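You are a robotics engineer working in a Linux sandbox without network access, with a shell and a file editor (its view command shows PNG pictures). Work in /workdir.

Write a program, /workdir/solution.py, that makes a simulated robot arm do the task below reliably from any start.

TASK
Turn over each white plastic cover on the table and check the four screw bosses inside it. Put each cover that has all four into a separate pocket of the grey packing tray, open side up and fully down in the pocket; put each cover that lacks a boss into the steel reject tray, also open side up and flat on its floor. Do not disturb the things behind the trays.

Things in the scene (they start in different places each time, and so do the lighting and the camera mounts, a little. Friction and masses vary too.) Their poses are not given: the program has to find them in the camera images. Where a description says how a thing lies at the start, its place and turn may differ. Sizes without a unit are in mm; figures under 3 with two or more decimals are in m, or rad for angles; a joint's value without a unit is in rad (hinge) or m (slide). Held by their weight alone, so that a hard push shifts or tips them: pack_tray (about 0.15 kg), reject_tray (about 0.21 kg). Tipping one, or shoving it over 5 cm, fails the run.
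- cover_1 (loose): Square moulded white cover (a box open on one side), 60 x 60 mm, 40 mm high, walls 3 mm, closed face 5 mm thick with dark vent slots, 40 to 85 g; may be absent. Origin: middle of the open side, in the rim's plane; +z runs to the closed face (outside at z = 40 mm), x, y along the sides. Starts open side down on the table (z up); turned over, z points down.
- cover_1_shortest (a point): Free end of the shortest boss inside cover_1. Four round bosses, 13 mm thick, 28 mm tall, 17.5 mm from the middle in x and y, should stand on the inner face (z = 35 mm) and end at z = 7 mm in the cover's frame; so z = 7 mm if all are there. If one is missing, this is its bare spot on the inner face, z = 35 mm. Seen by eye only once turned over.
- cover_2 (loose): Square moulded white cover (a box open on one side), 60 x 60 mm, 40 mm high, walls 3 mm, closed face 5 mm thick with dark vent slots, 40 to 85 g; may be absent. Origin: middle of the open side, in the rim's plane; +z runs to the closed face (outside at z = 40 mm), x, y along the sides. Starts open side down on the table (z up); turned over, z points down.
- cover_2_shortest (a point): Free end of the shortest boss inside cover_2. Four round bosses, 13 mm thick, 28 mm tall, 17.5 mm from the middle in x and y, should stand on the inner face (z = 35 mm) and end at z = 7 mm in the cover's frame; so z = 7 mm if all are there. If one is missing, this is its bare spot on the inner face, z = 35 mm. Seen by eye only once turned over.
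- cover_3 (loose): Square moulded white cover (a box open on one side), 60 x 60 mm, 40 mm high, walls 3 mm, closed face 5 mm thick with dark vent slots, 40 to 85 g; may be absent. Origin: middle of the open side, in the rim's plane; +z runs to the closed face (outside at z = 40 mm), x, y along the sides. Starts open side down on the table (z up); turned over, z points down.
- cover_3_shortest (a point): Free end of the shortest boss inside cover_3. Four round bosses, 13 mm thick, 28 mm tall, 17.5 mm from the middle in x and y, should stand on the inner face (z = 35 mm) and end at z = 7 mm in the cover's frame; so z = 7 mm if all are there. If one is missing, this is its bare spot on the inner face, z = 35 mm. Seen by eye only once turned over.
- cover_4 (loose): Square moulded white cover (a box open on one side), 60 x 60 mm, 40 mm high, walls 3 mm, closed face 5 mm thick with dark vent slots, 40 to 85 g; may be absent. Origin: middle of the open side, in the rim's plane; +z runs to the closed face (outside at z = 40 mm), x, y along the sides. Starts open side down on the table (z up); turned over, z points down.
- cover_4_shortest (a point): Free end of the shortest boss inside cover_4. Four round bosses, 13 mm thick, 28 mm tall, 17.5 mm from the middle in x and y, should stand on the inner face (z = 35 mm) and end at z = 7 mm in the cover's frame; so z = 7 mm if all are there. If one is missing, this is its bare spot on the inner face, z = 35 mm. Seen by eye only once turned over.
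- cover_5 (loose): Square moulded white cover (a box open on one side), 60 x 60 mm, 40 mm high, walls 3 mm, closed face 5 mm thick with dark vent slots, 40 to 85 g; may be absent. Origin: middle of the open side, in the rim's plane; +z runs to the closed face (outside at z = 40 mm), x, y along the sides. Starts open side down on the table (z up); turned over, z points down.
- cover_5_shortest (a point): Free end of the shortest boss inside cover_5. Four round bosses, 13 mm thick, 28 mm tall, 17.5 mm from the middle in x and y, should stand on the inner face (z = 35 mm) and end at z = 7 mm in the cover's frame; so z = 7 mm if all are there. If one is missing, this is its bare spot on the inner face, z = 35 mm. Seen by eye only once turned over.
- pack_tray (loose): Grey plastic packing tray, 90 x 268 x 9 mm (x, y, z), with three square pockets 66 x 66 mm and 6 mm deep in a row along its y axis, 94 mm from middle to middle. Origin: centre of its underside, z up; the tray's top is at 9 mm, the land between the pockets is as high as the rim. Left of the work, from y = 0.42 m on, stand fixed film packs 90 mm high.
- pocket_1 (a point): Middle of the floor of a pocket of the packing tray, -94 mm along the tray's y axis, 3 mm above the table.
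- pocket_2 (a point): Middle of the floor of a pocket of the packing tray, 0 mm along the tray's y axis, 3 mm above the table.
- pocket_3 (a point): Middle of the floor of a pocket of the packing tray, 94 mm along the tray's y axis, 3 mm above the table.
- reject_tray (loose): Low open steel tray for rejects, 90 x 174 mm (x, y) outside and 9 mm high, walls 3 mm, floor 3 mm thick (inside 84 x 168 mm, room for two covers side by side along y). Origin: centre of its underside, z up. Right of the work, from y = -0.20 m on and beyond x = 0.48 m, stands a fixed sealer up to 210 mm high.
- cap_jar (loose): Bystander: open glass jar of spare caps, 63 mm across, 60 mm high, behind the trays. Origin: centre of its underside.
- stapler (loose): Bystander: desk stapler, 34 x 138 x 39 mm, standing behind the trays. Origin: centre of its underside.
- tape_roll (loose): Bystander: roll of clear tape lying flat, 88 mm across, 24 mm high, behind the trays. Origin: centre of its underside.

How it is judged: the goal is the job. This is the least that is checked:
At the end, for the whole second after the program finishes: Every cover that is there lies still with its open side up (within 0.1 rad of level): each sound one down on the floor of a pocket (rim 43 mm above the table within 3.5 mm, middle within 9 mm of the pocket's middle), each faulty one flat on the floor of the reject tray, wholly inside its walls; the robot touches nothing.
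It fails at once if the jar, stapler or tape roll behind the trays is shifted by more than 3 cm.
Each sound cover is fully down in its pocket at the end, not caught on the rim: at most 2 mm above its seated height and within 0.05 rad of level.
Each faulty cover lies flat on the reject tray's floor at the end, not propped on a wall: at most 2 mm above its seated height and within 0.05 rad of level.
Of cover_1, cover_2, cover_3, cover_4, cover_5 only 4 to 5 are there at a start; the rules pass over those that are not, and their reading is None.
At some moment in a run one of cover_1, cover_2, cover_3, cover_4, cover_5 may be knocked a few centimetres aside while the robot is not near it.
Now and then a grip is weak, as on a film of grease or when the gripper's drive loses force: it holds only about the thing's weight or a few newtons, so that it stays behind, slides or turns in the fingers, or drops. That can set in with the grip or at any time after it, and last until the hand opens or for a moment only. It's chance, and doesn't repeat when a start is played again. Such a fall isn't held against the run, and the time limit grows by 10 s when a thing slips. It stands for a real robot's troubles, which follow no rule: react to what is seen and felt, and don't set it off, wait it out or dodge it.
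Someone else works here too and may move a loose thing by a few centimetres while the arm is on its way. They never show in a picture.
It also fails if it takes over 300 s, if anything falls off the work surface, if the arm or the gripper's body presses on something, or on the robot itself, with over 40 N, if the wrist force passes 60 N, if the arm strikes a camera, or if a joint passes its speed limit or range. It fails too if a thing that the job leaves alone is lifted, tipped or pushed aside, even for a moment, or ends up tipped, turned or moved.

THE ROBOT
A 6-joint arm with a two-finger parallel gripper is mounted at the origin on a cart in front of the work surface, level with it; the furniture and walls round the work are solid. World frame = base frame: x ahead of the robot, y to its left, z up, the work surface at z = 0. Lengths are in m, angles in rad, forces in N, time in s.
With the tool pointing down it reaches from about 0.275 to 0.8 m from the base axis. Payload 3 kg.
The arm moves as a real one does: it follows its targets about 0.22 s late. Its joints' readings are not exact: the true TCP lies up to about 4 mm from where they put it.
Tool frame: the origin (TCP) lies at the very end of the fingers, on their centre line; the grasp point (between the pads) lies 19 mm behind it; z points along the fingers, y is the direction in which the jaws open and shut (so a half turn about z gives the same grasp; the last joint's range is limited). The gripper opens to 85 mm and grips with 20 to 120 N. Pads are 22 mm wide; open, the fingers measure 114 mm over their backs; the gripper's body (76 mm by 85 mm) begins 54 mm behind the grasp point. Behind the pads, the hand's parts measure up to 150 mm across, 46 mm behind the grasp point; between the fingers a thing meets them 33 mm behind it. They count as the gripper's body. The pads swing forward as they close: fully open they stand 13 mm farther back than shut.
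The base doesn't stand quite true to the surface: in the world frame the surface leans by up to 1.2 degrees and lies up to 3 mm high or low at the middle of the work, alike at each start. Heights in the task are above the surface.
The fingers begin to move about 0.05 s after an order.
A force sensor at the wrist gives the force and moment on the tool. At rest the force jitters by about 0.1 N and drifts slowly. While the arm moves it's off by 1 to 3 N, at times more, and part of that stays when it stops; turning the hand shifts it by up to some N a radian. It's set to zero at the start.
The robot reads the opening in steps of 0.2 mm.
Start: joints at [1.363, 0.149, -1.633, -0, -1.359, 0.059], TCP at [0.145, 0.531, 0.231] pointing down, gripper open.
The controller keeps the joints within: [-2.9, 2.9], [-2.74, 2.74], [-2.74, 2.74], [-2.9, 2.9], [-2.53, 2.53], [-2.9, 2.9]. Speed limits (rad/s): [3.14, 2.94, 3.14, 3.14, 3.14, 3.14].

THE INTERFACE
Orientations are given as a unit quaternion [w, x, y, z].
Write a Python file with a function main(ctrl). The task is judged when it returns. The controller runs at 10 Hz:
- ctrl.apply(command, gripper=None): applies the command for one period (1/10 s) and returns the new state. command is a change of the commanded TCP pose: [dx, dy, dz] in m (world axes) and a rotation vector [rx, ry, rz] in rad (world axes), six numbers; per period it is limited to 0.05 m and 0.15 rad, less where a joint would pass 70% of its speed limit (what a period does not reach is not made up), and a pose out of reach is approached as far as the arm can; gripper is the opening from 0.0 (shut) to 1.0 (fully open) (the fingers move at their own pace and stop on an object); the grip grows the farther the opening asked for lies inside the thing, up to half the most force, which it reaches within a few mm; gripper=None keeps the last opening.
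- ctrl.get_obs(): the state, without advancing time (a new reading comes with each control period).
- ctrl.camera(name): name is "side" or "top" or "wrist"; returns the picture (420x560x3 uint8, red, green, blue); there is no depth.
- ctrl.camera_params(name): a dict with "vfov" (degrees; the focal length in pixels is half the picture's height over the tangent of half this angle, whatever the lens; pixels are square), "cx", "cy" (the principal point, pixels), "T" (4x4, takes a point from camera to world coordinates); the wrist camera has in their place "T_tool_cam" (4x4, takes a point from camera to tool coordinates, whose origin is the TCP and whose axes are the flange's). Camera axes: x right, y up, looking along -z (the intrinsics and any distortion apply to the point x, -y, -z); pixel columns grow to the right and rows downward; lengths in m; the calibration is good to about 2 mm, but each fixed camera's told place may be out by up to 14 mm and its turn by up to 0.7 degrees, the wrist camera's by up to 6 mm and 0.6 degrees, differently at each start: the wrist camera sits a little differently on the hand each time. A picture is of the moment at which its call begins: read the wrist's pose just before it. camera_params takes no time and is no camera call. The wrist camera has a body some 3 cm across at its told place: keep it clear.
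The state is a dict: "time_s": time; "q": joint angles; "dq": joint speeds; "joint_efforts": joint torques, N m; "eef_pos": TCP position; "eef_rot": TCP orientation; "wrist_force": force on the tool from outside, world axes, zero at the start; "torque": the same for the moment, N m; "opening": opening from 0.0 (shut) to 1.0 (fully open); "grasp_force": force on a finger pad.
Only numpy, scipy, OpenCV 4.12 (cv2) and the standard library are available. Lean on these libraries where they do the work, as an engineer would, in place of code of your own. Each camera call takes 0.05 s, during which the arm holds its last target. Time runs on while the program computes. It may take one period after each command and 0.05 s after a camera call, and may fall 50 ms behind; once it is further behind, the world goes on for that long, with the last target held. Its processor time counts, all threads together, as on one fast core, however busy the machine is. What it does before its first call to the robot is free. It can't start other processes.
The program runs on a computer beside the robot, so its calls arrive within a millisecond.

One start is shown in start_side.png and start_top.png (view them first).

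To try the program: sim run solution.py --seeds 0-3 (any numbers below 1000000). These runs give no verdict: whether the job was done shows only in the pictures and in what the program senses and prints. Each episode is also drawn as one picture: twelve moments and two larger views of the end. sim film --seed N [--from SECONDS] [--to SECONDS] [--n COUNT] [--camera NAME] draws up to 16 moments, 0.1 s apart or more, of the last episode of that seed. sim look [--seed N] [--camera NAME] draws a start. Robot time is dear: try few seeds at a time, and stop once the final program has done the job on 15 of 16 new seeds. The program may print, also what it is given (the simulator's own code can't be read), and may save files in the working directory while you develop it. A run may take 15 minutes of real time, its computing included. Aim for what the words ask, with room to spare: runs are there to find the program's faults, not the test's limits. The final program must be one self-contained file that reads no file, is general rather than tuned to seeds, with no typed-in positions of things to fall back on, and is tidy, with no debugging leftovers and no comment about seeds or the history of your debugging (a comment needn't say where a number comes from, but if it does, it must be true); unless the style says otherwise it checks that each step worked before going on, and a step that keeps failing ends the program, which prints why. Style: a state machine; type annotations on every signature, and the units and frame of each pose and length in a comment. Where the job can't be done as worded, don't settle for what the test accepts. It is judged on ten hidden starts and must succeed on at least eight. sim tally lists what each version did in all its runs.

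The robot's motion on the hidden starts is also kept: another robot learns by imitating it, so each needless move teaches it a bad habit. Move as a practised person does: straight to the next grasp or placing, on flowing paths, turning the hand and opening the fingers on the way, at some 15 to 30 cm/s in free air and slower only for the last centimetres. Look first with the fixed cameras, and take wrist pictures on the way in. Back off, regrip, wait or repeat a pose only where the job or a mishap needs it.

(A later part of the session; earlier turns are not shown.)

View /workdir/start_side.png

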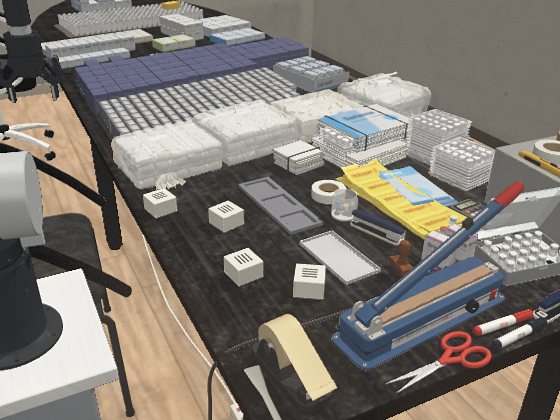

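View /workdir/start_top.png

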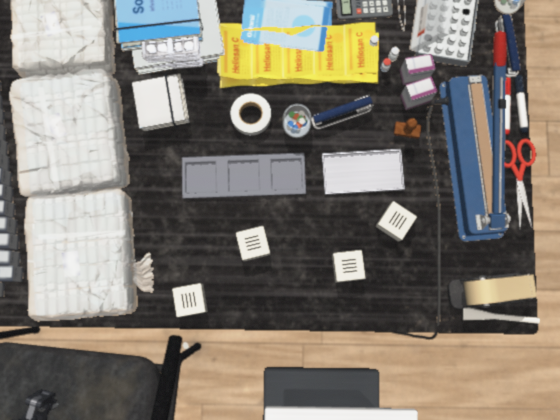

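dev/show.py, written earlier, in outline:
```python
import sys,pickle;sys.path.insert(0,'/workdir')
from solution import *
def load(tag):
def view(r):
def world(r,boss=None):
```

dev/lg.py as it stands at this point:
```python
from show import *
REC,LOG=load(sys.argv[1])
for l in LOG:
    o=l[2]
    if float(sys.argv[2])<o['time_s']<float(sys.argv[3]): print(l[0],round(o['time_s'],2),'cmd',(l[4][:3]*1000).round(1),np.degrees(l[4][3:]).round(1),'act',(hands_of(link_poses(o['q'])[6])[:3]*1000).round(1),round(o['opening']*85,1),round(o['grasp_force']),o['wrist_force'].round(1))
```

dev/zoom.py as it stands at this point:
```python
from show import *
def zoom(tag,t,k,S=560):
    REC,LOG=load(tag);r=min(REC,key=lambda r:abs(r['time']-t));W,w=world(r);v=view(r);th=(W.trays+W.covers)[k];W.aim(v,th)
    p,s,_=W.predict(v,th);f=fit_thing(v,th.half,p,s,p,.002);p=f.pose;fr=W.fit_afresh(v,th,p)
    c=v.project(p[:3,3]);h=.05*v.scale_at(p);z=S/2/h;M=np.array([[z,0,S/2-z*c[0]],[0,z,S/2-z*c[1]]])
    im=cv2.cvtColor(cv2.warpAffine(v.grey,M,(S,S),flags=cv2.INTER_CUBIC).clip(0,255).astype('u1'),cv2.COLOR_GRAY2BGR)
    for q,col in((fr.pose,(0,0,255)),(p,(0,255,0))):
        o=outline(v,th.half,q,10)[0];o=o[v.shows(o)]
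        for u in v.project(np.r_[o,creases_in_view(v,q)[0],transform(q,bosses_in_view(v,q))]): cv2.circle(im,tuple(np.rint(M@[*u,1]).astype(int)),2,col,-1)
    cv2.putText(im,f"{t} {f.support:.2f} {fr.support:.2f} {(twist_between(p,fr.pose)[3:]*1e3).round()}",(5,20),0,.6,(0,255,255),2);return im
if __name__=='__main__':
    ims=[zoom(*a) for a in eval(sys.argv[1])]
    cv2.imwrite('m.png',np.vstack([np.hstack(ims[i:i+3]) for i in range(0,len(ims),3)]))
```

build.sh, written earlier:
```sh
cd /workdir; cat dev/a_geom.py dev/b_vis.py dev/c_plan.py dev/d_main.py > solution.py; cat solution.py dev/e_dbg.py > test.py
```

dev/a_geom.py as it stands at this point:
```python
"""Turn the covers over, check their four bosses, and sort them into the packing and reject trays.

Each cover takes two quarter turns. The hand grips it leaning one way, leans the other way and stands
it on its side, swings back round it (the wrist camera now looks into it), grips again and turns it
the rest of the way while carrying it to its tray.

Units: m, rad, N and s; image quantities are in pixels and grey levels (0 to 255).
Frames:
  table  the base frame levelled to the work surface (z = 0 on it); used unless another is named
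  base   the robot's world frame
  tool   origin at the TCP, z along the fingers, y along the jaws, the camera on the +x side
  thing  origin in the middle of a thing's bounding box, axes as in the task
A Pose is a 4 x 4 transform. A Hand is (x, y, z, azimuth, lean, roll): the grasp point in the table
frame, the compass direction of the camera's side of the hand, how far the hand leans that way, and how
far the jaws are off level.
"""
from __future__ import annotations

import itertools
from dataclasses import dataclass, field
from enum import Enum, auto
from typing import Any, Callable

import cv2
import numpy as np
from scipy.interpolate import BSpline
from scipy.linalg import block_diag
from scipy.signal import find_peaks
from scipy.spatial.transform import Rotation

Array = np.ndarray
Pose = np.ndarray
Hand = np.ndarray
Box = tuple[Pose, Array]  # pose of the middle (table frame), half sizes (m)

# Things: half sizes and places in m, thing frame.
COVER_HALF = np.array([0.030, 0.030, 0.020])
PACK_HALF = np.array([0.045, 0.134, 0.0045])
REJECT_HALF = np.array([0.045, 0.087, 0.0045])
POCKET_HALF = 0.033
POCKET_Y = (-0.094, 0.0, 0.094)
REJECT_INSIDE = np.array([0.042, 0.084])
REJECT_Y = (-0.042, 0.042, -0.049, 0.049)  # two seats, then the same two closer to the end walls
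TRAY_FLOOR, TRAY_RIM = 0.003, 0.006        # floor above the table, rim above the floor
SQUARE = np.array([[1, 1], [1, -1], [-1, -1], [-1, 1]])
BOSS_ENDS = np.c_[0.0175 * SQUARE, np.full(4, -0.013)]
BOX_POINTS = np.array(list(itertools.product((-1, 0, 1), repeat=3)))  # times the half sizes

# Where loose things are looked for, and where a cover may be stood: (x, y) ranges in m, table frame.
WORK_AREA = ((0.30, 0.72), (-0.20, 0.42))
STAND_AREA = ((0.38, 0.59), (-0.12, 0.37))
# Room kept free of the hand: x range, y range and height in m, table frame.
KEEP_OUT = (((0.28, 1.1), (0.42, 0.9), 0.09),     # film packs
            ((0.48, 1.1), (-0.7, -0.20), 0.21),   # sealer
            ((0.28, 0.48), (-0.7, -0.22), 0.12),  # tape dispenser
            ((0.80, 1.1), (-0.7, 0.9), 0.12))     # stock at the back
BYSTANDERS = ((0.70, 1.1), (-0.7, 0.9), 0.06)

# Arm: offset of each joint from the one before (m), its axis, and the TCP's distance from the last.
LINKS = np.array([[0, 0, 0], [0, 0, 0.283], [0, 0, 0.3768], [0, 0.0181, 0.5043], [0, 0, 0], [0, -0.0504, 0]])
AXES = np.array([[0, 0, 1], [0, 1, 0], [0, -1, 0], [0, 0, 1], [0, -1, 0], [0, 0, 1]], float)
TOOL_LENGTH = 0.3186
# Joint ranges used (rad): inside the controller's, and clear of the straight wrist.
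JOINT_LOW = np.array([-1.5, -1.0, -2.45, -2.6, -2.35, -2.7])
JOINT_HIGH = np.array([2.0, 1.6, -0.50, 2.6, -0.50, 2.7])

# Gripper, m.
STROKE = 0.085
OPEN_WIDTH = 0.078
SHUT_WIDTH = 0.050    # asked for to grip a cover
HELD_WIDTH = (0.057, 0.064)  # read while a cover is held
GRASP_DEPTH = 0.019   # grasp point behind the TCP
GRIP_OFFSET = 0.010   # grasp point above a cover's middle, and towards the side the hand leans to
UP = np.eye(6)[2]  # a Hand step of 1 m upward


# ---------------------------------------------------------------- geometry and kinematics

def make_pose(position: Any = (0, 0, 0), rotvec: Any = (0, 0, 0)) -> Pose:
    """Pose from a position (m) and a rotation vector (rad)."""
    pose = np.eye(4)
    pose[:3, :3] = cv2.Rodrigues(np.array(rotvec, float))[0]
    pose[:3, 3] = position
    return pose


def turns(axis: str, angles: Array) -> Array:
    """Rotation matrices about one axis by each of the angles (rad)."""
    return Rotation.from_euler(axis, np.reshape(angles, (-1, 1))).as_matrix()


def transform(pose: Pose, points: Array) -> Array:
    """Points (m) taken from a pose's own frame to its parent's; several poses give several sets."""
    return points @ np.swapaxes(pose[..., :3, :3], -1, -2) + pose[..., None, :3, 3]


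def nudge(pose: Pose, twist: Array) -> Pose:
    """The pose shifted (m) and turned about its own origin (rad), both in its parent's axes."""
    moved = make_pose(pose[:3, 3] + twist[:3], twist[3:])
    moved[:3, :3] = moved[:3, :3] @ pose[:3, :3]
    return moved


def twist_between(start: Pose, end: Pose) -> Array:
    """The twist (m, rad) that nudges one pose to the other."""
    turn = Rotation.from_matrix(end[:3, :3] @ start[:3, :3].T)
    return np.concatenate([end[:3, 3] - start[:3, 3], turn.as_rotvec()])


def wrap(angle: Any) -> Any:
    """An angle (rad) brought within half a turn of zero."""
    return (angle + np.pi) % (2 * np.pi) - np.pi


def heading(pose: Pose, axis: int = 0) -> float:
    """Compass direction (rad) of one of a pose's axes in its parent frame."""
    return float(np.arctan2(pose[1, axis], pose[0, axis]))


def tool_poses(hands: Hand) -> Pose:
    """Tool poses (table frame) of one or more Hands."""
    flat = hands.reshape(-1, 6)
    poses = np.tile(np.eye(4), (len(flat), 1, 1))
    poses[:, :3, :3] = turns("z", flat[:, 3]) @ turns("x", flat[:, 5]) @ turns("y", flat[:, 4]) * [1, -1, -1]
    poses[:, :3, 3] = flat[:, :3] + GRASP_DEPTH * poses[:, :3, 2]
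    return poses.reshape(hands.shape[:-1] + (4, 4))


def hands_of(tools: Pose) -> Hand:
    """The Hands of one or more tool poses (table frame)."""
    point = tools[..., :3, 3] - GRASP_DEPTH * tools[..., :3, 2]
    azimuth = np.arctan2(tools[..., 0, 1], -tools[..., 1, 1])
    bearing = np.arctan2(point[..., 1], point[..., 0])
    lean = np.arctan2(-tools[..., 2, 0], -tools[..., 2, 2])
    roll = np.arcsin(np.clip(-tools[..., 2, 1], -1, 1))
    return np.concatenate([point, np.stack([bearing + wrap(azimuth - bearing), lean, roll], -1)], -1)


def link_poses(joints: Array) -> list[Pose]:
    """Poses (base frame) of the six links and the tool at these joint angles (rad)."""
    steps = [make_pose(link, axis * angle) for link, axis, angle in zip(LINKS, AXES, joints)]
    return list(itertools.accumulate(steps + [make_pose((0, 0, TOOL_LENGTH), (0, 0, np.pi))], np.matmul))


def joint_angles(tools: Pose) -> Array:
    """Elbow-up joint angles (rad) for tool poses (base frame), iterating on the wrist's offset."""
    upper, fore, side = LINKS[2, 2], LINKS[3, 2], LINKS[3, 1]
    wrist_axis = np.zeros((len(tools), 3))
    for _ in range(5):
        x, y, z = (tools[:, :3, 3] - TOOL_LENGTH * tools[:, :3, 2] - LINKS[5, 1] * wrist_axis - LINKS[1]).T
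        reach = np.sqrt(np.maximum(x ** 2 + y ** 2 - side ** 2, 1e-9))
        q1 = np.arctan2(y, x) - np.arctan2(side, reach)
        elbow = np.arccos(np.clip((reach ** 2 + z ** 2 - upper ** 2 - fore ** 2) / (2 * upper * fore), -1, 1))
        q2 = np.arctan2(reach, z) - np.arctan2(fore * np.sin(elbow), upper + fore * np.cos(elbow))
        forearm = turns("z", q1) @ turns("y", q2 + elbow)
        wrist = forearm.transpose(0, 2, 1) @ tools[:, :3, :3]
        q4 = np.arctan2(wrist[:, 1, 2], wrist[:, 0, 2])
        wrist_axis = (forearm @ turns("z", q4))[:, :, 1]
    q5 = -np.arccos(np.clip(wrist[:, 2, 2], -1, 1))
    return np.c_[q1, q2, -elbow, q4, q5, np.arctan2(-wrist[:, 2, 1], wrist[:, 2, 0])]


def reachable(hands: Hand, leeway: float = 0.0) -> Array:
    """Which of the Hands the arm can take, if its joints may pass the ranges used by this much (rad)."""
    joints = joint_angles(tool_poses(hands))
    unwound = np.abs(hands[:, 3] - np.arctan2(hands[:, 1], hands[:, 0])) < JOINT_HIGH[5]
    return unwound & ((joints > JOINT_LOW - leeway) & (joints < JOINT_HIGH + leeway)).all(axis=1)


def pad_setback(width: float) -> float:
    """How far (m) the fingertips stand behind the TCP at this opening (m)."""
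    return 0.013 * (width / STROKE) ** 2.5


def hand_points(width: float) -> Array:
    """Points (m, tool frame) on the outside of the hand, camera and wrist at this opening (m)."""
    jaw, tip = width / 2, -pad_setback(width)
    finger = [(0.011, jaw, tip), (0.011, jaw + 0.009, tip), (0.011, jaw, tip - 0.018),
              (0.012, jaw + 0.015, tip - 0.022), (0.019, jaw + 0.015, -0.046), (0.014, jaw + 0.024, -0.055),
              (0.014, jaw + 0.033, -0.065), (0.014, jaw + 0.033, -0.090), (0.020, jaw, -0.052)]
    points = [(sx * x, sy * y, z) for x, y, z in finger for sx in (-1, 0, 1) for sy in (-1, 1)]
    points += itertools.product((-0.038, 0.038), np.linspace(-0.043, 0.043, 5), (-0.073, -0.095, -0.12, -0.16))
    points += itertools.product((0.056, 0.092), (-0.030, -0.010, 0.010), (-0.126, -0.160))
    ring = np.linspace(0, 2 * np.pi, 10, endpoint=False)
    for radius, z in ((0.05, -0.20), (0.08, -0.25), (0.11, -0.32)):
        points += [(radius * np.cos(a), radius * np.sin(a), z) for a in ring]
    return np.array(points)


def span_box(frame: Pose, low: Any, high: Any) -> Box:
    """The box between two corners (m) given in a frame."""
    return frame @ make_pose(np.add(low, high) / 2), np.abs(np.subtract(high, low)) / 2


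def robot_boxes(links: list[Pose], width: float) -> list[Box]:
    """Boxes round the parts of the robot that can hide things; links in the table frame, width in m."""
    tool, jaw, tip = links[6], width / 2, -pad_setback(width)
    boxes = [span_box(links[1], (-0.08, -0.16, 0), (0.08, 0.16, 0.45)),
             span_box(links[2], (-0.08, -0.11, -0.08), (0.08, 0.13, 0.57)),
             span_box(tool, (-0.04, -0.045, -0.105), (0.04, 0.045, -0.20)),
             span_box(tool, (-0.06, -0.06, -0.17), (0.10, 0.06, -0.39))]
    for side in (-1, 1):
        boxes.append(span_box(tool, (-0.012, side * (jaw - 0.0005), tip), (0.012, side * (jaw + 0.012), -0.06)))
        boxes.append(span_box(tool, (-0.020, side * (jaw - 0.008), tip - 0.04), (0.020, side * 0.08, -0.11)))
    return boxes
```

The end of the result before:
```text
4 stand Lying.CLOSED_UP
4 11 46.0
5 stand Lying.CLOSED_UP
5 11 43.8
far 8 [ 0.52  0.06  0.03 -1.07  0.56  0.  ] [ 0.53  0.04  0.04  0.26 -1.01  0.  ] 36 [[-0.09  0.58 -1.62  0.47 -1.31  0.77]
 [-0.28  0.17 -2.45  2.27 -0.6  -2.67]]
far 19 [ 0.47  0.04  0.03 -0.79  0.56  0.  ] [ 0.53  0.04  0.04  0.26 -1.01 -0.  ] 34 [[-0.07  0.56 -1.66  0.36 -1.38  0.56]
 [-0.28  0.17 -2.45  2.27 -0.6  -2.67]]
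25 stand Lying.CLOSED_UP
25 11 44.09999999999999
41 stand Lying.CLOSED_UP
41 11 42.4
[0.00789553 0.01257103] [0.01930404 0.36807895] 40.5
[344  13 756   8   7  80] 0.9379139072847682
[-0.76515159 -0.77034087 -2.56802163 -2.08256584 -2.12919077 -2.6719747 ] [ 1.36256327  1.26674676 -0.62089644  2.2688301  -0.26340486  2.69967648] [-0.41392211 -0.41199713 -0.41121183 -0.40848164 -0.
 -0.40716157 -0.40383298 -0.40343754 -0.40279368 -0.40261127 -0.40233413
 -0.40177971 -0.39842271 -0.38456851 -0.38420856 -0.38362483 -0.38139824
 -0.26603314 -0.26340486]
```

```bash
cd /workdir/dev && export OPENBLAS_NUM_THREADS=1 && sed -i 's/\[-1.5, -1.0, -2.45, -2.6, -2.35/[-1.5, -1.0, -2.45, -2.0, -2.35/; s/\[2.0, 1.6, -0.50, 2.6, -0.50/[2.0, 1.6, -0.50, 2.0, -0.50/' a_geom.py && sh build.sh && cd .. && python3 dev/pt2.py | tail -n +21 | cut -c1-200; sim run test.py --seeds 202,24,25 2>&1 | cut -c1-220
```

```text
4 stand Lying.CLOSED_UP
4 11 46.0
5 stand Lying.CLOSED_UP
5 11 43.8
25 stand Lying.CLOSED_UP
25 11 44.09999999999999
41 stand Lying.CLOSED_UP
41 11 42.4
[0.00793162 0.01262712] [0.01694965 0.35818863] 40.5
[343  13 756   9   7  80] 0.9412251655629139
[-0.76515159 -0.77034087 -2.56802163 -1.9788846  -2.11045917 -2.52590361] [ 1.36256327  1.26674676 -0.62089644  1.8528819  -0.38139824  2.69967648] [-0.41392211 -0.41199713 -0.41121183 -0.40848164 -0.
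 -0.40748802 -0.40716157 -0.40383298 -0.40343754 -0.40279368 -0.40261127
 -0.40233413 -0.40177971 -0.39842271 -0.39055656 -0.38456851 -0.38420856
 -0.38362483 -0.38139824]
seed 202: ran (55.85 s, 0.9 s of it while the program computed)
  peaks (forces smoothed over 0.04 s; joint_speed as a share of its limit): {'wrist_N': 12.75, 'joint_speed': 0.46}; upsets: ['cover_2 knocked at 36.0 s']
  printed:
       [4.5 reset part 2 held=True d=[ 1.  0.  4.  3. 42.  3.] OPEN_UP]
    12.4 s: placed a faulty cover
    24.0 s: placed a faulty cover
    38.3 s: placed a sound cover
       [39.8 reset part 4 held=False d=[-2. 12.  0.  0. -1.  7.] OPEN_UP]
    51.2 s: placed a sound cover
       [53.7 reset part 2 held=False d=[ -8.  28.  -0.   6.  -4. -60.] OPEN_UP]
    DONE 53.6917
       False 20 [ 0 20  0] in tray mm [ -4.9 -12.9  18.5] yaw -0.061 tilt 0.001 released [  0.3 -41.9  18.7] 0.002 8.0
       True 15 [ 0  0 15] in tray mm [ 0.3 -0.1 18.2] yaw -0.003 tilt 0.007 released [ 0.1  0.3 18.4] 0.002 0.0
       False 29 [ 0 29  0] in tray mm [-0.5 53.3 18.5] yaw 0.013 tilt 0.001 released [ 0.3 42.4 19.1] 0.001 -0.0
       True 15 [ 0  0 15] in tray mm [  0.5 -94.1  18.1] yaw -0.002 tilt 0.004 released [  0.1 -93.7  18.5] 0.002 4.0
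       cpu 0.012 0.123 gaps []
       tag 3795_1447 lag 0.0002
seed 24: ran (73.12 s, 1.22 s of it while the program computed)
  peaks (forces smoothed over 0.04 s; joint_speed as a share of its limit): {'wrist_N': 11.6, 'joint_speed': 0.47}; upsets: ['cover_1 was moved 35 mm at 1.1 s', 'cover_2 knocked at 32.8 s']
  printed:
       [1.6 reset part 2 held=False d=[-31. -15.   0.  -0.  -0.  -2.] CLOSED_UP]
    11.9 s: placed a sound cover
    23.4 s: placed a sound cover
    37.2 s: placed a sound cover
       [37.4 reset part 4 held=False d=[  5. -30.   0.   0.  -0. 211.] CLOSED_UP]
    51.1 s: placed a faulty cover
    67.4 s: placed a faulty cover
    68.9 s: something moved while the hand was on its way
    DONE 70.6833
       True 16 [ 0  0 16] in tray mm [ 0.1  1.  17.9] yaw -0.002 tilt 0.003 released [ 0.1  0.2 18.6] 0.001 -1.0
       True 34 [ 0  0 34] in tray mm [  0.2 -93.3  17.9] yaw 0.003 tilt 0.003 released [  0.1 -93.8  18.7] 0.001 -0.0
       False 15 [ 0 15  0] in tray mm [ 0.1 43.3 18.6] yaw 0.005 tilt 0.006 released [ 0.  42.2 19. ] 0.001 -0.0
       True 18 [ 0  0 18] in tray mm [ 0.3 94.  18. ] yaw -0.004 tilt 0.005 released [ 0.2 94.2 18.2] 0.001 3.0
       False 28 [ 0 28  0] in tray mm [  0.6 -40.6  18.7] yaw 0.008 tilt 0.001 released [  0.1 -41.8  18.8] 0.002 4.0
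       cpu 0.013 0.164 gaps []
       tag 3745_1518 lag 0.0002
seed 25: ran (76.68 s, 1.23 s of it while the program computed)
  peaks (forces smoothed over 0.04 s; joint_speed as a share of its limit): {'wrist_N': 19.33, 'joint_speed': 0.47}
  printed:
    12.9 s: placed a sound cover
    24.3 s: placed a sound cover
       [28.0 reset part 5 held=True d=[  496.   121.    23. -1922.  1649.   789.] CLOSED_UP]
    28.2 s: the cover slipped out of the fingers
    40.2 s: placed a faulty cover
       [43.7 reset part 4 held=True d=[  487.    17.    22. -1540.  2113.   489.] CLOSED_UP]
    43.9 s: the cover slipped out of the fingers
    57.4 s: placed a sound cover
    72.0 s: placed a faulty cover
    DONE 74.2917
       True 35 [ 0  1 34] in tray mm [  0.9 -94.   18.2] yaw -0.0 tilt 0.006 released [  0.3 -93.8  19. ] 0.002 7.0
       False 18 [ 0 18  0] in tray mm [ 0.8 43.1 18.4] yaw -0.004 tilt 0.004 released [ 0.3 42.1 18.8] 0.001 7.0
       True 18 [ 0  0 18] in tray mm [ 0.4 94.  18.1] yaw -0.004 tilt 0.005 released [ 0.1 94.3 18.1] 0.002 4.0
       False 31 [ 0 31  0] in tray mm [  0.5 -40.9  18.4] yaw -0.004 tilt 0.004 released [  0.1 -41.7  18.8] 0.001 4.0
       True 17 [ 0  0 17] in tray mm [ 0.5  0.9 18.2] yaw -0.001 tilt 0.006 released [ 0.1  0.2 18.2] 0.002 5.0
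       cpu 0.013 0.194 gaps []
       tag 3593_1585 lag -0.0001
seed 24 drawn, picture: /workdir/pics/film_41_24.png
seed 25 drawn, picture: /workdir/pics/film_41_25.png
seed 202 drawn, picture: /workdir/pics/film_41_202.png
3 run
```

```bash
cd /workdir/dev && export OPENBLAS_NUM_THREADS=1 && cat > chk2.py <<'E'
from show import *
REC,LOG=load(sys.argv[1])
for r in REC:
    if r['time']<float(sys.argv[2]):continue
    T=r['things'];k=int(sys.argv[3]);inv=np.linalg.inv(T[k][0])
    print(round(r['time'],1),r['name'][0],r['state'],'tray',(T[k][0][:3,3]*1000).round(1),int(T[k][2]),*[f"{((inv@t[0])[:3,3]*1000).round(1)} z{t[0][2,3]*1e3:.1f} {np.arccos(min(1,abs(t[0][2,2]))):.3f} {int(t[2])}m{t[3]}{'H' if t[4] else ''}|" for t in T[2:] if abs((inv@t[0])[0,3])<.03 and abs((inv@t[0])[1,3])<.12])
E
python3 chk2.py 3745_1518 61 1; python3 lg.py 3745_1518 66 71 | cut -c1-120 | awk 'NR%2'
```

```text
61.1 w reach tray [621.7 -11.4   4.5] 1 [  0.1 -40.9  18.7] z23.3 0.001 1m0|
61.3 w reach tray [621.7 -11.4   4.5] 1 [  0.1 -40.9  18.7] z23.3 0.001 1m0|
61.6 w reach tray [621.7 -11.3   4.5] 1 [  0.  -40.9  18.7] z23.3 0.001 1m0|
61.8 w reach tray [621.6 -11.3   4.5] 1 [  0.  -40.8  18.7] z23.3 0.002 1m0|
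62.1 w reach tray [621.6 -11.3   4.5] 1 [  0.  -40.8  18.7] z23.3 0.002 1m0|
62.3 w reach tray [621.6 -11.3   4.5] 1 [  0.  -40.8  18.7] z23.3 0.002 0m0|
62.6 w reach tray [621.7 -11.3   4.5] 1 [ -0.  -40.8  18.7] z23.3 0.002 0m0|
62.8 w reach tray [621.8 -11.4   4.5] 1 [ -0.1 -40.7  18.7] z23.3 0.002 0m0|
63.1 w reach tray [621.9 -11.5   4.5] 1 [ -0.2 -40.7  18.7] z23.3 0.002 0m0|
63.3 w reach tray [622.  -11.5   4.5] 1 [ -0.2 -40.6  18.7] z23.3 0.002 0m0|
64.1 w place tray [622.  -11.5   4.5] 1 [ -0.3 -40.6  18.7] z23.3 0.002 0m0|
64.5 w place tray [622.  -11.6   4.5] 1 [ -0.3 -40.6  18.7] z23.3 0.002 0m0|
64.8 w place tray [622.  -11.6   4.5] 1 [ -0.3 -40.6  18.7] z23.3 0.002 0m0|
65.2 w place tray [622.  -11.6   4.5] 1 [  0.  -40.9  18.6] z23.3 0.002 1m0|
65.4 w place tray [622.  -11.5   4.5] 1 [  0.2 -41.   18.6] z23.2 0.002 1m0|
65.7 w place tray [621.9 -11.5   4.5] 1 [-28.5  50.3 104. ] z108.4 0.461 1m0H| [  0.3 -41.1  18.6] z23.3 0.002 1m0|
65.9 w place tray [621.9 -11.4   4.5] 1 [-17.3  43.5 100.6] z105.0 0.262 1m0H| [  0.4 -41.1  18.7] z23.3 0.003 1m0|
66.2 w place tray [621.9 -11.4   4.5] 1 [-5.6 39.2 83.8] z88.2 0.090 1m0H| [  0.5 -41.2  18.7] z23.3 0.002 1m0|
66.4 w place tray [621.8 -11.4   4.5] 1 [-2.5 37.  48.3] z52.7 0.021 1m0H| [  0.5 -41.2  18.7] z23.3 0.003 1m0|
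67.6 t place tray [621.7 -11.5   4.5] 0 [ 0.1 42.3 18.6] z23.0 0.000 0m0| [  0.6 -41.1  18.7] z23.3 0.003 0m0|
67.8 w reach tray [621.8 -11.4   4.5] 1 [ 0.2 42.6 18.7] z23.1 0.001 1m0| [  0.6 -41.1  18.6] z23.3 0.003 1m0|
68.2 w reach tray [621.8 -11.5   4.5] 1 [ 0.2 42.7 18.7] z23.1 0.002 1m0| [  0.6 -41.   18.6] z23.3 0.003 1m0|
68.5 w reach tray [621.8 -11.5   4.5] 1 [ 0.3 42.8 18.7] z23.1 0.002 1m0| [  0.6 -41.   18.7] z23.3 0.003 1m0|
68.8 w reach tray [621.8 -11.5   4.5] 1 [ 0.2 42.8 18.7] z23.1 0.003 1m0| [  0.5 -41.   18.7] z23.3 0.003 0m0|
69.0 w verify tray [621.9 -11.6   4.5] 1 [ 0.2 42.8 18.7] z23.1 0.004 1m0| [  0.5 -40.9  18.7] z23.3 0.003 0m0|
69.3 w verify tray [621.9 -11.6   4.5] 1 [ 0.2 42.8 18.6] z23.1 0.005 1m0| [  0.5 -40.9  18.6] z23.3 0.003 0m0|
69.5 w verify tray [621.9 -11.6   4.5] 1 [ 0.3 42.7 18.6] z23.1 0.005 1m0| [  0.5 -41.   18.6] z23.3 0.003 0m0|
69.8 w verify tray [621.9 -11.5   4.5] 1 [ 0.2 42.8 18.6] z23.0 0.005 1m0| [  0.5 -41.   18.6] z23.3 0.003 0m0|
70.0 w verify tray [621.9 -11.6   4.5] 1 [ 0.3 43.  18.6] z23.0 0.005 1m0| [  0.5 -40.9  18.6] z23.3 0.003 0m0|
70.3 w verify tray [621.8 -11.8   4.5] 1 [ 0.2 43.2 18.6] z23.1 0.004 1m0| [  0.5 -40.6  18.6] z23.3 0.003 1m0|
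70.7 w verify tray [621.8 -11.9   4.5] 1 [ 0.1 43.3 18.6] z23.1 0.004 1m0| [  0.6 -40.6  18.7] z23.3 0.003 1m0|
place 66.08 cmd [622.6  42.2 101.7] [-92.6 -33.3   0. ] act [615.7  39.5 110.6] 58.9 67 [0.6 0.6 2.6]
place 66.33 cmd [626.7  40.8  60.8] [-95.3 -37.    0.1] act [623.1  37.4  77.8] 58.9 67 [ 0.3  0.1 -0.5]
place 66.58 cmd [626.7  40.9  37.7] [-95.4 -37.2   0.1] act [624.   37.5  49. ] 58.9 67 [ 0.7  0.4 -1.6]
place 66.78 cmd [626.7  41.1  36.2] [-95.3 -37.3   0.2] act [625.2  40.3  40.3] 58.9 67 [-0.1  0.3 -1.3]
place 66.98 cmd [626.7  41.1  35.8] [-95.3 -37.3   0.2] act [625.8  41.4  38.7] 58.9 67 [ 0.2  0.  -0.4]
place 67.18 cmd [626.7  41.1  34.1] [-95.3 -37.3   0.2] act [625.9  41.4  36.9] 58.9 67 [ 0.2  0.1 -0.9]
place 67.38 cmd [626.7  41.1  32.3] [-95.3 -37.3   0.2] act [626.   41.4  35.1] 58.9 67 [-0.   0.5 -0. ]
place 67.58 cmd [626.7  41.1  31.5] [-95.3 -37.3   0.2] act [626.2  41.4  33.9] 77.4 0 [0.4 0.  0.1]
reach 67.83 cmd [626.7  41.2  41. ] [-95.3 -37.2   0.2] act [626.2  41.4  33.8] 78.0 0 [-0.3  0.2 -1.3]
reach 68.08 cmd [625.7  47.1  85.4] [-94.3 -33.4   0.2] act [628.8  48.   66.6] 78.0 0 [ 1.7  0.8 -0.7]
reach 68.33 cmd [622.4  66.4 112.6] [-91.  -20.9   0.2] act [624.2  66.4 106.2] 78.0 0 [-0.5  0.9  1. ]
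reach 68.53 cmd [618.6  89.  117.6] [-87.   -6.1   0.2] act [619.4  83.8 115.8] 78.0 0 [ 0.4  0.6 -0.9]
reach 68.78 cmd [614.8 111.7 118.8] [-83.1   8.6   0.2] act [613.7 106.6 119.2] 78.0 0 [0.4 0.6 0.7]
verify 69.03 cmd [610.9 134.3 117.3] [-79.2  23.3   0.2] act [609.3 128.9 121.2] 78.0 0 [ 1.2  0.  -0.5]
verify 69.28 cmd [601.3 135.2 129.5] [-73.   20.2   0.2] act [604.1 137.1 125.7] 78.0 0 [ 0.6 -0.3  0.1]
verify 69.53 cmd [580.8 137.  147.7] [-59.9  13.5   0.2] act [591.8 138.6 141.6] 78.0 0 [ 1.   0.2 -0.6]
verify 69.78 cmd [560.  138.9 164.2] [-46.6   6.7   0.1] act [570.1 141.1 158.4] 78.0 0 [-0.3  1.2 -1.4]
verify 70.03 cmd [539.2 140.7 181. ] [-33.3  -0.2   0.1] act [548.2 142.8 175.2] 78.0 0 [ 2.2  0.7 -0.8]
verify 70.28 cmd [518.5 142.6 197.8] [-20.   -7.    0.1] act [527.4 144.6 192.2] 78.0 0 [ 0.1  1.1 -1.4]
verify 70.53 cmd [497.7 144.4 213.4] [ -6.7 -13.8   0. ] act [506.7 146.5 208.6] 78.0 0 [-0.5 -1.   0.2]
```

```bash
cd /workdir/dev && export OPENBLAS_NUM_THREADS=1 && python3 chk2.py 3745_1518 36 0 | awk '{print}' | cut -c1-190 | awk 'NR%3==0 || $1>66'
```

```text
37.7 w reach tray [579.4 259.8   4.9] 0 [ 0.2  0.7 17.9] z22.8 0.002 0m0| [  0.3 -93.7  17.9] z22.8 0.006 0m0| [ 0.5 93.8 18.1] z23.0 0.001 1m0|
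38.7 w reach tray [579.3 259.7   4.9] 1 [ 0.2  0.8 17.9] z22.9 0.001 1m0| [  0.4 -93.5  17.9] z22.8 0.006 1m0| [ 0.5 93.8 18.1] z23.1 0.003 0m0|
39.5 w reach tray [579.2 259.7   4.9] 0 [ 0.3  0.8 17.9] z22.9 0.001 0m0| [  0.4 -93.5  17.9] z22.8 0.006 0m0| [ 0.6 93.8 18.1] z23.1 0.004 0m0|
40.7 w stand tray [579.2 259.7   4.9] 0 [ 0.3  0.8 17.9] z22.9 0.001 0m0| [  0.4 -93.5  17.9] z22.8 0.006 0m0| [ 0.6 93.8 18.1] z23.1 0.004 0m0|
41.6 w stand tray [579.2 259.5   4.9] 1 [ 0.4  1.  17.9] z22.9 0.001 0m0| [  0.5 -93.3  17.9] z22.8 0.006 0m0| [ 0.6 94.  18.1] z23.1 0.004 0m0|
42.4 w stand tray [579.2 259.1   4.9] 1 [ 0.5  1.3 17.9] z22.9 0.001 0m0| [  0.6 -93.3  17.9] z22.8 0.005 1m0| [ 0.6 94.3 18.1] z23.1 0.004 0m0|
43.1 w stand tray [579.2 259.    4.9] 1 [ 0.4  1.4 17.9] z22.9 0.001 0m0| [  0.6 -93.3  17.9] z22.8 0.005 1m0| [ 0.5 94.4 18.1] z23.1 0.003 0m0|
44.8 w reach tray [579.2 259.1   4.9] 1 [ 0.3  1.3 17.9] z22.9 0.001 0m0| [  0.5 -93.3  17.9] z22.8 0.005 1m0| [ 0.5 94.3 18.1] z23.1 0.003 0m0|
45.5 w reach tray [579.2 259.2   4.9] 1 [ 0.3  1.3 17.9] z22.9 0.001 0m0| [  0.4 -93.4  17.9] z22.8 0.005 1m0| [ 0.4 94.3 18.1] z23.1 0.003 0m0|
46.3 w reach tray [579.3 259.1   4.9] 1 [ 0.3  1.3 17.9] z22.9 0.001 0m0| [  0.4 -93.3  17.9] z22.8 0.005 1m0| [ 0.5 94.3 18.1] z23.1 0.003 0m0|
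47.0 w reach tray [579.3 259.    4.9] 1 [ 0.3  1.4 17.9] z22.9 0.001 0m0| [  0.5 -93.1  17.9] z22.9 0.005 0m0| [ 0.5 94.5 18.1] z23.1 0.003 0m0|
48.5 w place tray [579.3 258.9   4.9] 1 [ 0.4  1.6 17.9] z22.9 0.001 0m0| [  0.6 -93.2  17.9] z22.9 0.005 1m0| [ 0.7 94.6 18.1] z23.1 0.003 0m0|
49.4 w place tray [579.4 258.9   4.9] 0 [ 0.4  1.6 17.9] z22.9 0.001 0m0| [  0.5 -93.2  17.9] z22.9 0.005 0m0| [ 0.7 94.6 18.1] z23.1 0.003 0m0|
50.1 w place tray [579.4 258.9   4.9] 0 [ 0.4  1.6 17.9] z22.9 0.001 0m0| [  0.5 -93.2  17.9] z22.9 0.005 0m0| [ 0.7 94.6 18.1] z23.1 0.003 0m0|
51.9 w reach tray [579.2 259.1   4.9] 0 [ 0.5  1.3 17.9] z22.9 0.001 0m0| [  0.6 -93.5  17.9] z22.9 0.005 0m0| [ 0.9 94.3 18.1] z23.1 0.003 0m0|
52.9 w reach tray [579.2 259.1   4.9] 0 [ 0.5  1.3 17.9] z22.9 0.001 0m0| [  0.6 -93.5  17.9] z22.8 0.005 0m0| [ 0.9 94.3 18.1] z23.1 0.004 0m0|
54.0 w reach tray [579.2 258.9   4.9] 0 [ 0.4  1.4 17.9] z22.9 0.001 0m0| [  0.5 -93.4  17.9] z22.8 0.005 0m0| [ 0.8 94.4 18.1] z23.1 0.003 0m0|
54.7 w reach tray [579.2 258.9   4.9] 0 [ 0.4  1.4 17.9] z22.9 0.001 0m0| [  0.5 -93.4  17.9] z22.8 0.005 0m0| [ 0.8 94.4 18.1] z23.1 0.004 0m0|
55.5 w reach tray [579.2 258.9   4.9] 0 [ 0.4  1.4 17.9] z22.9 0.001 0m0| [  0.5 -93.4  17.9] z22.8 0.005 0m0| [ 0.8 94.4 18.1] z23.1 0.004 0m0|
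56.8 w stand tray [579.2 258.9   4.9] 0 [ 0.4  1.4 17.9] z22.9 0.001 0m0| [  0.5 -93.4  17.9] z22.8 0.005 0m0| [ 0.9 94.4 18.1] z23.1 0.004 0m0|
57.9 w stand tray [579.2 258.9   4.9] 1 [ 0.5  1.4 17.9] z22.9 0.001 0m0| [  0.6 -93.3  17.9] z22.8 0.005 1m0| [ 0.9 94.5 18.1] z23.1 0.004 0m0|
58.8 w stand tray [579.1 258.9   4.9] 1 [ 0.6  1.4 17.9] z22.9 0.001 0m0| [  0.7 -93.3  17.9] z22.8 0.005 1m0| [ 0.8 94.5 18.1] z23.1 0.004 0m0|
59.6 w stand tray [579.2 258.9   4.9] 1 [ 0.5  1.4 17.9] z22.9 0.001 0m0| [  0.6 -93.3  17.9] z22.8 0.005 1m0| [ 0.7 94.4 18.1] z23.1 0.004 0m0|
61.3 w reach tray [579.1 259.1   4.9] 1 [ 0.5  1.3 17.9] z22.9 0.001 0m0| [  0.6 -93.3  17.9] z22.8 0.005 1m0| [ 0.7 94.3 18.1] z23.1 0.004 0m0|
62.1 w reach tray [579.1 259.1   4.9] 1 [ 0.5  1.3 17.9] z22.9 0.001 0m0| [  0.6 -93.3  17.9] z22.8 0.005 1m0| [ 0.6 94.3 18.1] z23.1 0.004 0m0|
62.8 w reach tray [579.3 259.1   4.9] 1 [ 0.4  1.3 17.9] z22.9 0.001 0m0| [  0.6 -93.3  17.9] z22.8 0.004 1m0| [ 0.6 94.4 18.1] z23.1 0.004 0m0|
64.1 w place tray [579.3 259.    4.9] 1 [ 0.4  1.4 17.9] z22.9 0.001 0m0| [  0.8 -93.   17.9] z22.8 0.005 0m0| [ 0.6 94.5 18.1] z23.1 0.004 0m0|
65.2 w place tray [579.4 259.    4.9] 1 [ 0.3  1.5 17.9] z22.9 0.001 0m0| [  0.6 -92.6  17.9] z22.9 0.005 0m0| [ 0.7 94.6 18.1] z23.1 0.004 0m0|
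65.9 w place tray [579.4 259.    5. ] 0 [ 0.3  1.5 17.9] z22.9 0.001 0m0| [  0.6 -92.6  17.9] z22.9 0.005 0m0| [ 0.7 94.6 18.1] z23.1 0.004 0m0|
66.2 w place tray [579.4 259.    5. ] 0 [ 0.3  1.5 17.9] z22.9 0.001 0m0| [  0.6 -92.6  17.9] z22.9 0.005 0m0| [ 0.7 94.6 18.1] z23.1 0.004 0m0|
66.4 w place tray [579.4 259.    5. ] 0 [ 0.3  1.5 17.9] z22.9 0.001 0m0| [  0.6 -92.6  17.9] z22.9 0.005 0m0| [ 0.7 94.6 18.1] z23.1 0.004 0m0|
67.6 t place tray [579.4 259.    5. ] 0 [ 0.3  1.5 17.9] z22.9 0.001 0m0| [  0.6 -92.6  17.9] z22.9 0.005 0m0| [ 0.7 94.6 18.1] z23.1 0.004 0m0|
67.8 w reach tray [579.4 258.9   4.9] 0 [ 0.3  1.5 17.9] z22.9 0.001 0m0| [  0.6 -92.6  17.9] z22.8 0.005 0m0| [ 0.7 94.6 18.1] z23.1 0.004 0m0|
68.2 w reach tray [579.4 258.9   4.9] 0 [ 0.3  1.5 17.9] z22.9 0.001 0m0| [  0.6 -92.6  17.9] z22.9 0.005 0m0| [ 0.7 94.6 18.1] z23.1 0.004 0m0|
68.5 w reach tray [579.4 258.9   4.9] 1 [ 0.3  1.5 17.9] z22.9 0.001 0m0| [  0.6 -92.6  17.9] z22.8 0.005 0m0| [ 0.6 94.6 18.1] z23.1 0.004 0m0|
68.8 w reach tray [579.5 259.    5. ] 1 [ 0.3  1.5 17.9] z22.9 0.001 0m0| [  0.6 -92.7  17.9] z22.8 0.005 0m0| [ 0.6 94.5 18.1] z23.1 0.004 0m0|
69.0 w verify tray [579.5 259.    5. ] 1 [ 0.2  1.4 17.9] z22.9 0.001 1m0| [  0.4 -92.8  17.9] z22.9 0.005 1m0| [ 0.5 94.5 18.1] z23.1 0.004 0m0|
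69.3 w verify tray [579.5 259.1   5. ] 1 [ 0.2  1.4 17.9] z22.9 0.001 1m0| [  0.4 -93.   17.9] z22.9 0.005 1m0| [ 0.5 94.4 18.1] z23.1 0.004 0m0|
69.5 w verify tray [579.5 259.2   5. ] 1 [ 0.3  1.3 17.9] z22.9 0.001 1m0| [  0.4 -93.1  17.9] z22.9 0.005 1m0| [ 0.5 94.4 18.1] z23.1 0.004 0m0|
69.8 w verify tray [579.5 259.2   5. ] 1 [ 0.2  1.1 17.9] z22.9 0.001 1m0| [  0.3 -93.2  17.9] z22.9 0.005 1m0| [ 0.5 94.3 18.1] z23.1 0.004 0m0|
70.0 w verify tray [579.5 259.2   5. ] 1 [ 0.2  1.1 17.9] z22.9 0.002 1m0| [  0.3 -93.3  17.9] z22.9 0.005 1m0| [ 0.5 94.3 18.1] z23.1 0.004 0m0|
70.3 w verify tray [579.5 259.3   5. ] 1 [ 0.1  1.  17.9] z22.9 0.002 1m0| [  0.3 -93.3  17.9] z22.9 0.005 1m0| [ 0.4 94.1 18. ] z23.0 0.004 1m0|
70.7 w verify tray [579.6 259.3   5. ] 1 [ 0.1  1.  17.9] z22.9 0.003 1m0| [  0.2 -93.3  17.9] z22.9 0.005 1m0| [ 0.3 94.  18. ] z23.0 0.005 1m0|
```

```bash
cd /workdir/dev && export OPENBLAS_NUM_THREADS=1 && python3 - <<'E'
from show import *
REC,LOG=load('3745_1518')
for r in REC:
    if r['time']>60:
        W,w=world(r);print(round(r['time'],1),[W.parts.index(x)-3 for x in w],[any(W.is_in(c,t) for t in W.trays) for c in W.covers],[round(float(wrap(4*heading(np.linalg.inv(W.trays[0].pose)@c.pose))/4),3) for c in W.covers],[int(t[2]) for t in r['things']])
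E
python3 zoom.py "[('3745_1518',t,3) for t in (61.3,62.1,62.8,63.3,64.5,64.8)]"
```

View /workdir/dev/m.png

```text
61.1 [4, 4] [True, True, False, True, True] [0.0, 0.005, -0.783, -0.003, -0.348] [1, 1, 0, 1, 1, 0, 1]
61.3 [4, 4] [True, True, False, True, True] [-0.0, 0.005, -0.781, -0.003, -0.349] [1, 1, 0, 1, 1, 0, 1]
61.6 [4, 4] [True, True, False, True, True] [0.0, 0.004, -0.78, -0.003, -0.348] [1, 1, 0, 1, 1, 0, 1]
61.8 [4, 4] [True, True, False, True, True] [0.0, 0.004, -0.779, -0.003, -0.349] [1, 1, 0, 1, 1, 0, 1]
62.1 [4, 4] [True, True, False, True, True] [0.0, 0.004, -0.781, -0.003, -0.35] [1, 1, 0, 1, 1, 0, 1]
62.3 [4, 4] [True, True, False, True, True] [0.0, 0.005, -0.781, -0.003, -0.349] [1, 1, 0, 1, 1, 0, 0]
62.6 [4, 4] [True, True, False, True, True] [-0.0, 0.004, -0.782, -0.003, -0.35] [1, 1, 0, 1, 1, 0, 0]
62.8 [4, 4] [True, True, False, True, True] [-0.0, 0.003, -0.783, -0.003, -0.35] [1, 1, 0, 1, 1, 0, 0]
63.1 [4, 4] [True, True, False, True, True] [-0.0, 0.004, -0.783, -0.003, -0.35] [1, 1, 0, 1, 1, 0, 0]
63.3 [4, 4] [True, True, False, True, True] [-0.001, 0.003, -0.783, -0.004, -0.35] [1, 1, 0, 1, 1, 0, 0]
64.1 [4, 1] [True, True, False, True, True] [-0.001, 0.003, -0.262, -0.004, -0.35] [1, 1, 0, 0, 1, 0, 0]
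64.5 [4, 1] [True, True, False, True, True] [-0.001, 0.003, -0.261, -0.004, -0.35] [1, 1, 0, 0, 1, 0, 0]
64.8 [4, 1] [True, False, False, True, True] [-0.001, 0.003, -0.262, -0.004, -0.351] [1, 1, 0, 1, 1, 0, 0]
65.2 [4, 1] [True, False, False, True, True] [-0.001, 0.005, -0.262, -0.004, -0.351] [1, 1, 0, 0, 1, 0, 1]
65.4 [4, 1] [True, False, False, True, True] [-0.002, 0.004, -0.262, -0.005, -0.353] [0, 1, 0, 0, 1, 0, 1]
65.7 [4, 1] [True, False, False, True, True] [-0.002, 0.004, -0.262, -0.005, -0.352] [0, 1, 0, 0, 1, 0, 1]
65.9 [4, 1] [True, False, False, True, True] [-0.002, 0.004, -0.262, -0.005, -0.353] [0, 1, 0, 0, 1, 0, 1]
66.2 [4, 1] [True, False, False, True, True] [-0.002, 0.004, -0.263, -0.005, -0.353] [0, 1, 0, 0, 1, 0, 1]
66.4 [4, 1] [True, False, False, True, True] [-0.002, 0.004, -0.263, -0.005, -0.353] [0, 1, 0, 0, 1, 0, 1]
67.6 [] [True, False, True, True, True] [-0.002, 0.004, -0.357, -0.005, -0.353] [0, 0, 0, 0, 0, 0, 0]
67.8 [3, 3] [True, False, True, True, True] [-0.002, 0.004, -0.357, -0.005, -0.353] [0, 1, 0, 0, 1, 0, 1]
68.2 [3, 3] [True, False, True, True, True] [-0.002, 0.004, -0.355, -0.005, -0.352] [0, 1, 0, 0, 1, 0, 1]
68.5 [3, 3] [True, False, True, True, True] [-0.002, 0.004, -0.356, -0.005, -0.352] [1, 1, 0, 0, 1, 0, 1]
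68.8 [3, 3] [True, False, True, True, True] [-0.001, 0.005, -0.355, -0.004, -0.352] [1, 1, 0, 0, 1, 0, 0]
69.0 [] [True, True, True, True, True] [-0.001, 0.005, -0.355, -0.004, -0.352] [1, 1, 1, 1, 1, 0, 0]
69.3 [] [True, True, True, True, True] [-0.001, 0.005, -0.354, -0.004, -0.352] [1, 1, 1, 1, 1, 0, 0]
69.5 [] [True, True, True, True, True] [-0.001, 0.004, -0.355, -0.004, -0.352] [1, 1, 1, 1, 1, 0, 0]
69.8 [] [True, True, True, True, True] [-0.0, 0.004, -0.355, -0.004, -0.353] [1, 1, 1, 1, 1, 0, 0]
70.0 [] [True, True, True, True, True] [-0.001, 0.003, -0.354, -0.005, -0.353] [1, 1, 1, 1, 1, 0, 0]
70.3 [] [True, True, True, True, True] [-0.001, 0.003, -0.354, -0.004, -0.352] [1, 1, 1, 1, 1, 1, 1]
70.7 [2, 3, 4, 5, 6, 0, 1] [True, True, True, True, True] [-0.001, 0.003, -0.354, -0.004, -0.351] [1, 1, 1, 1, 1, 1, 1]
```

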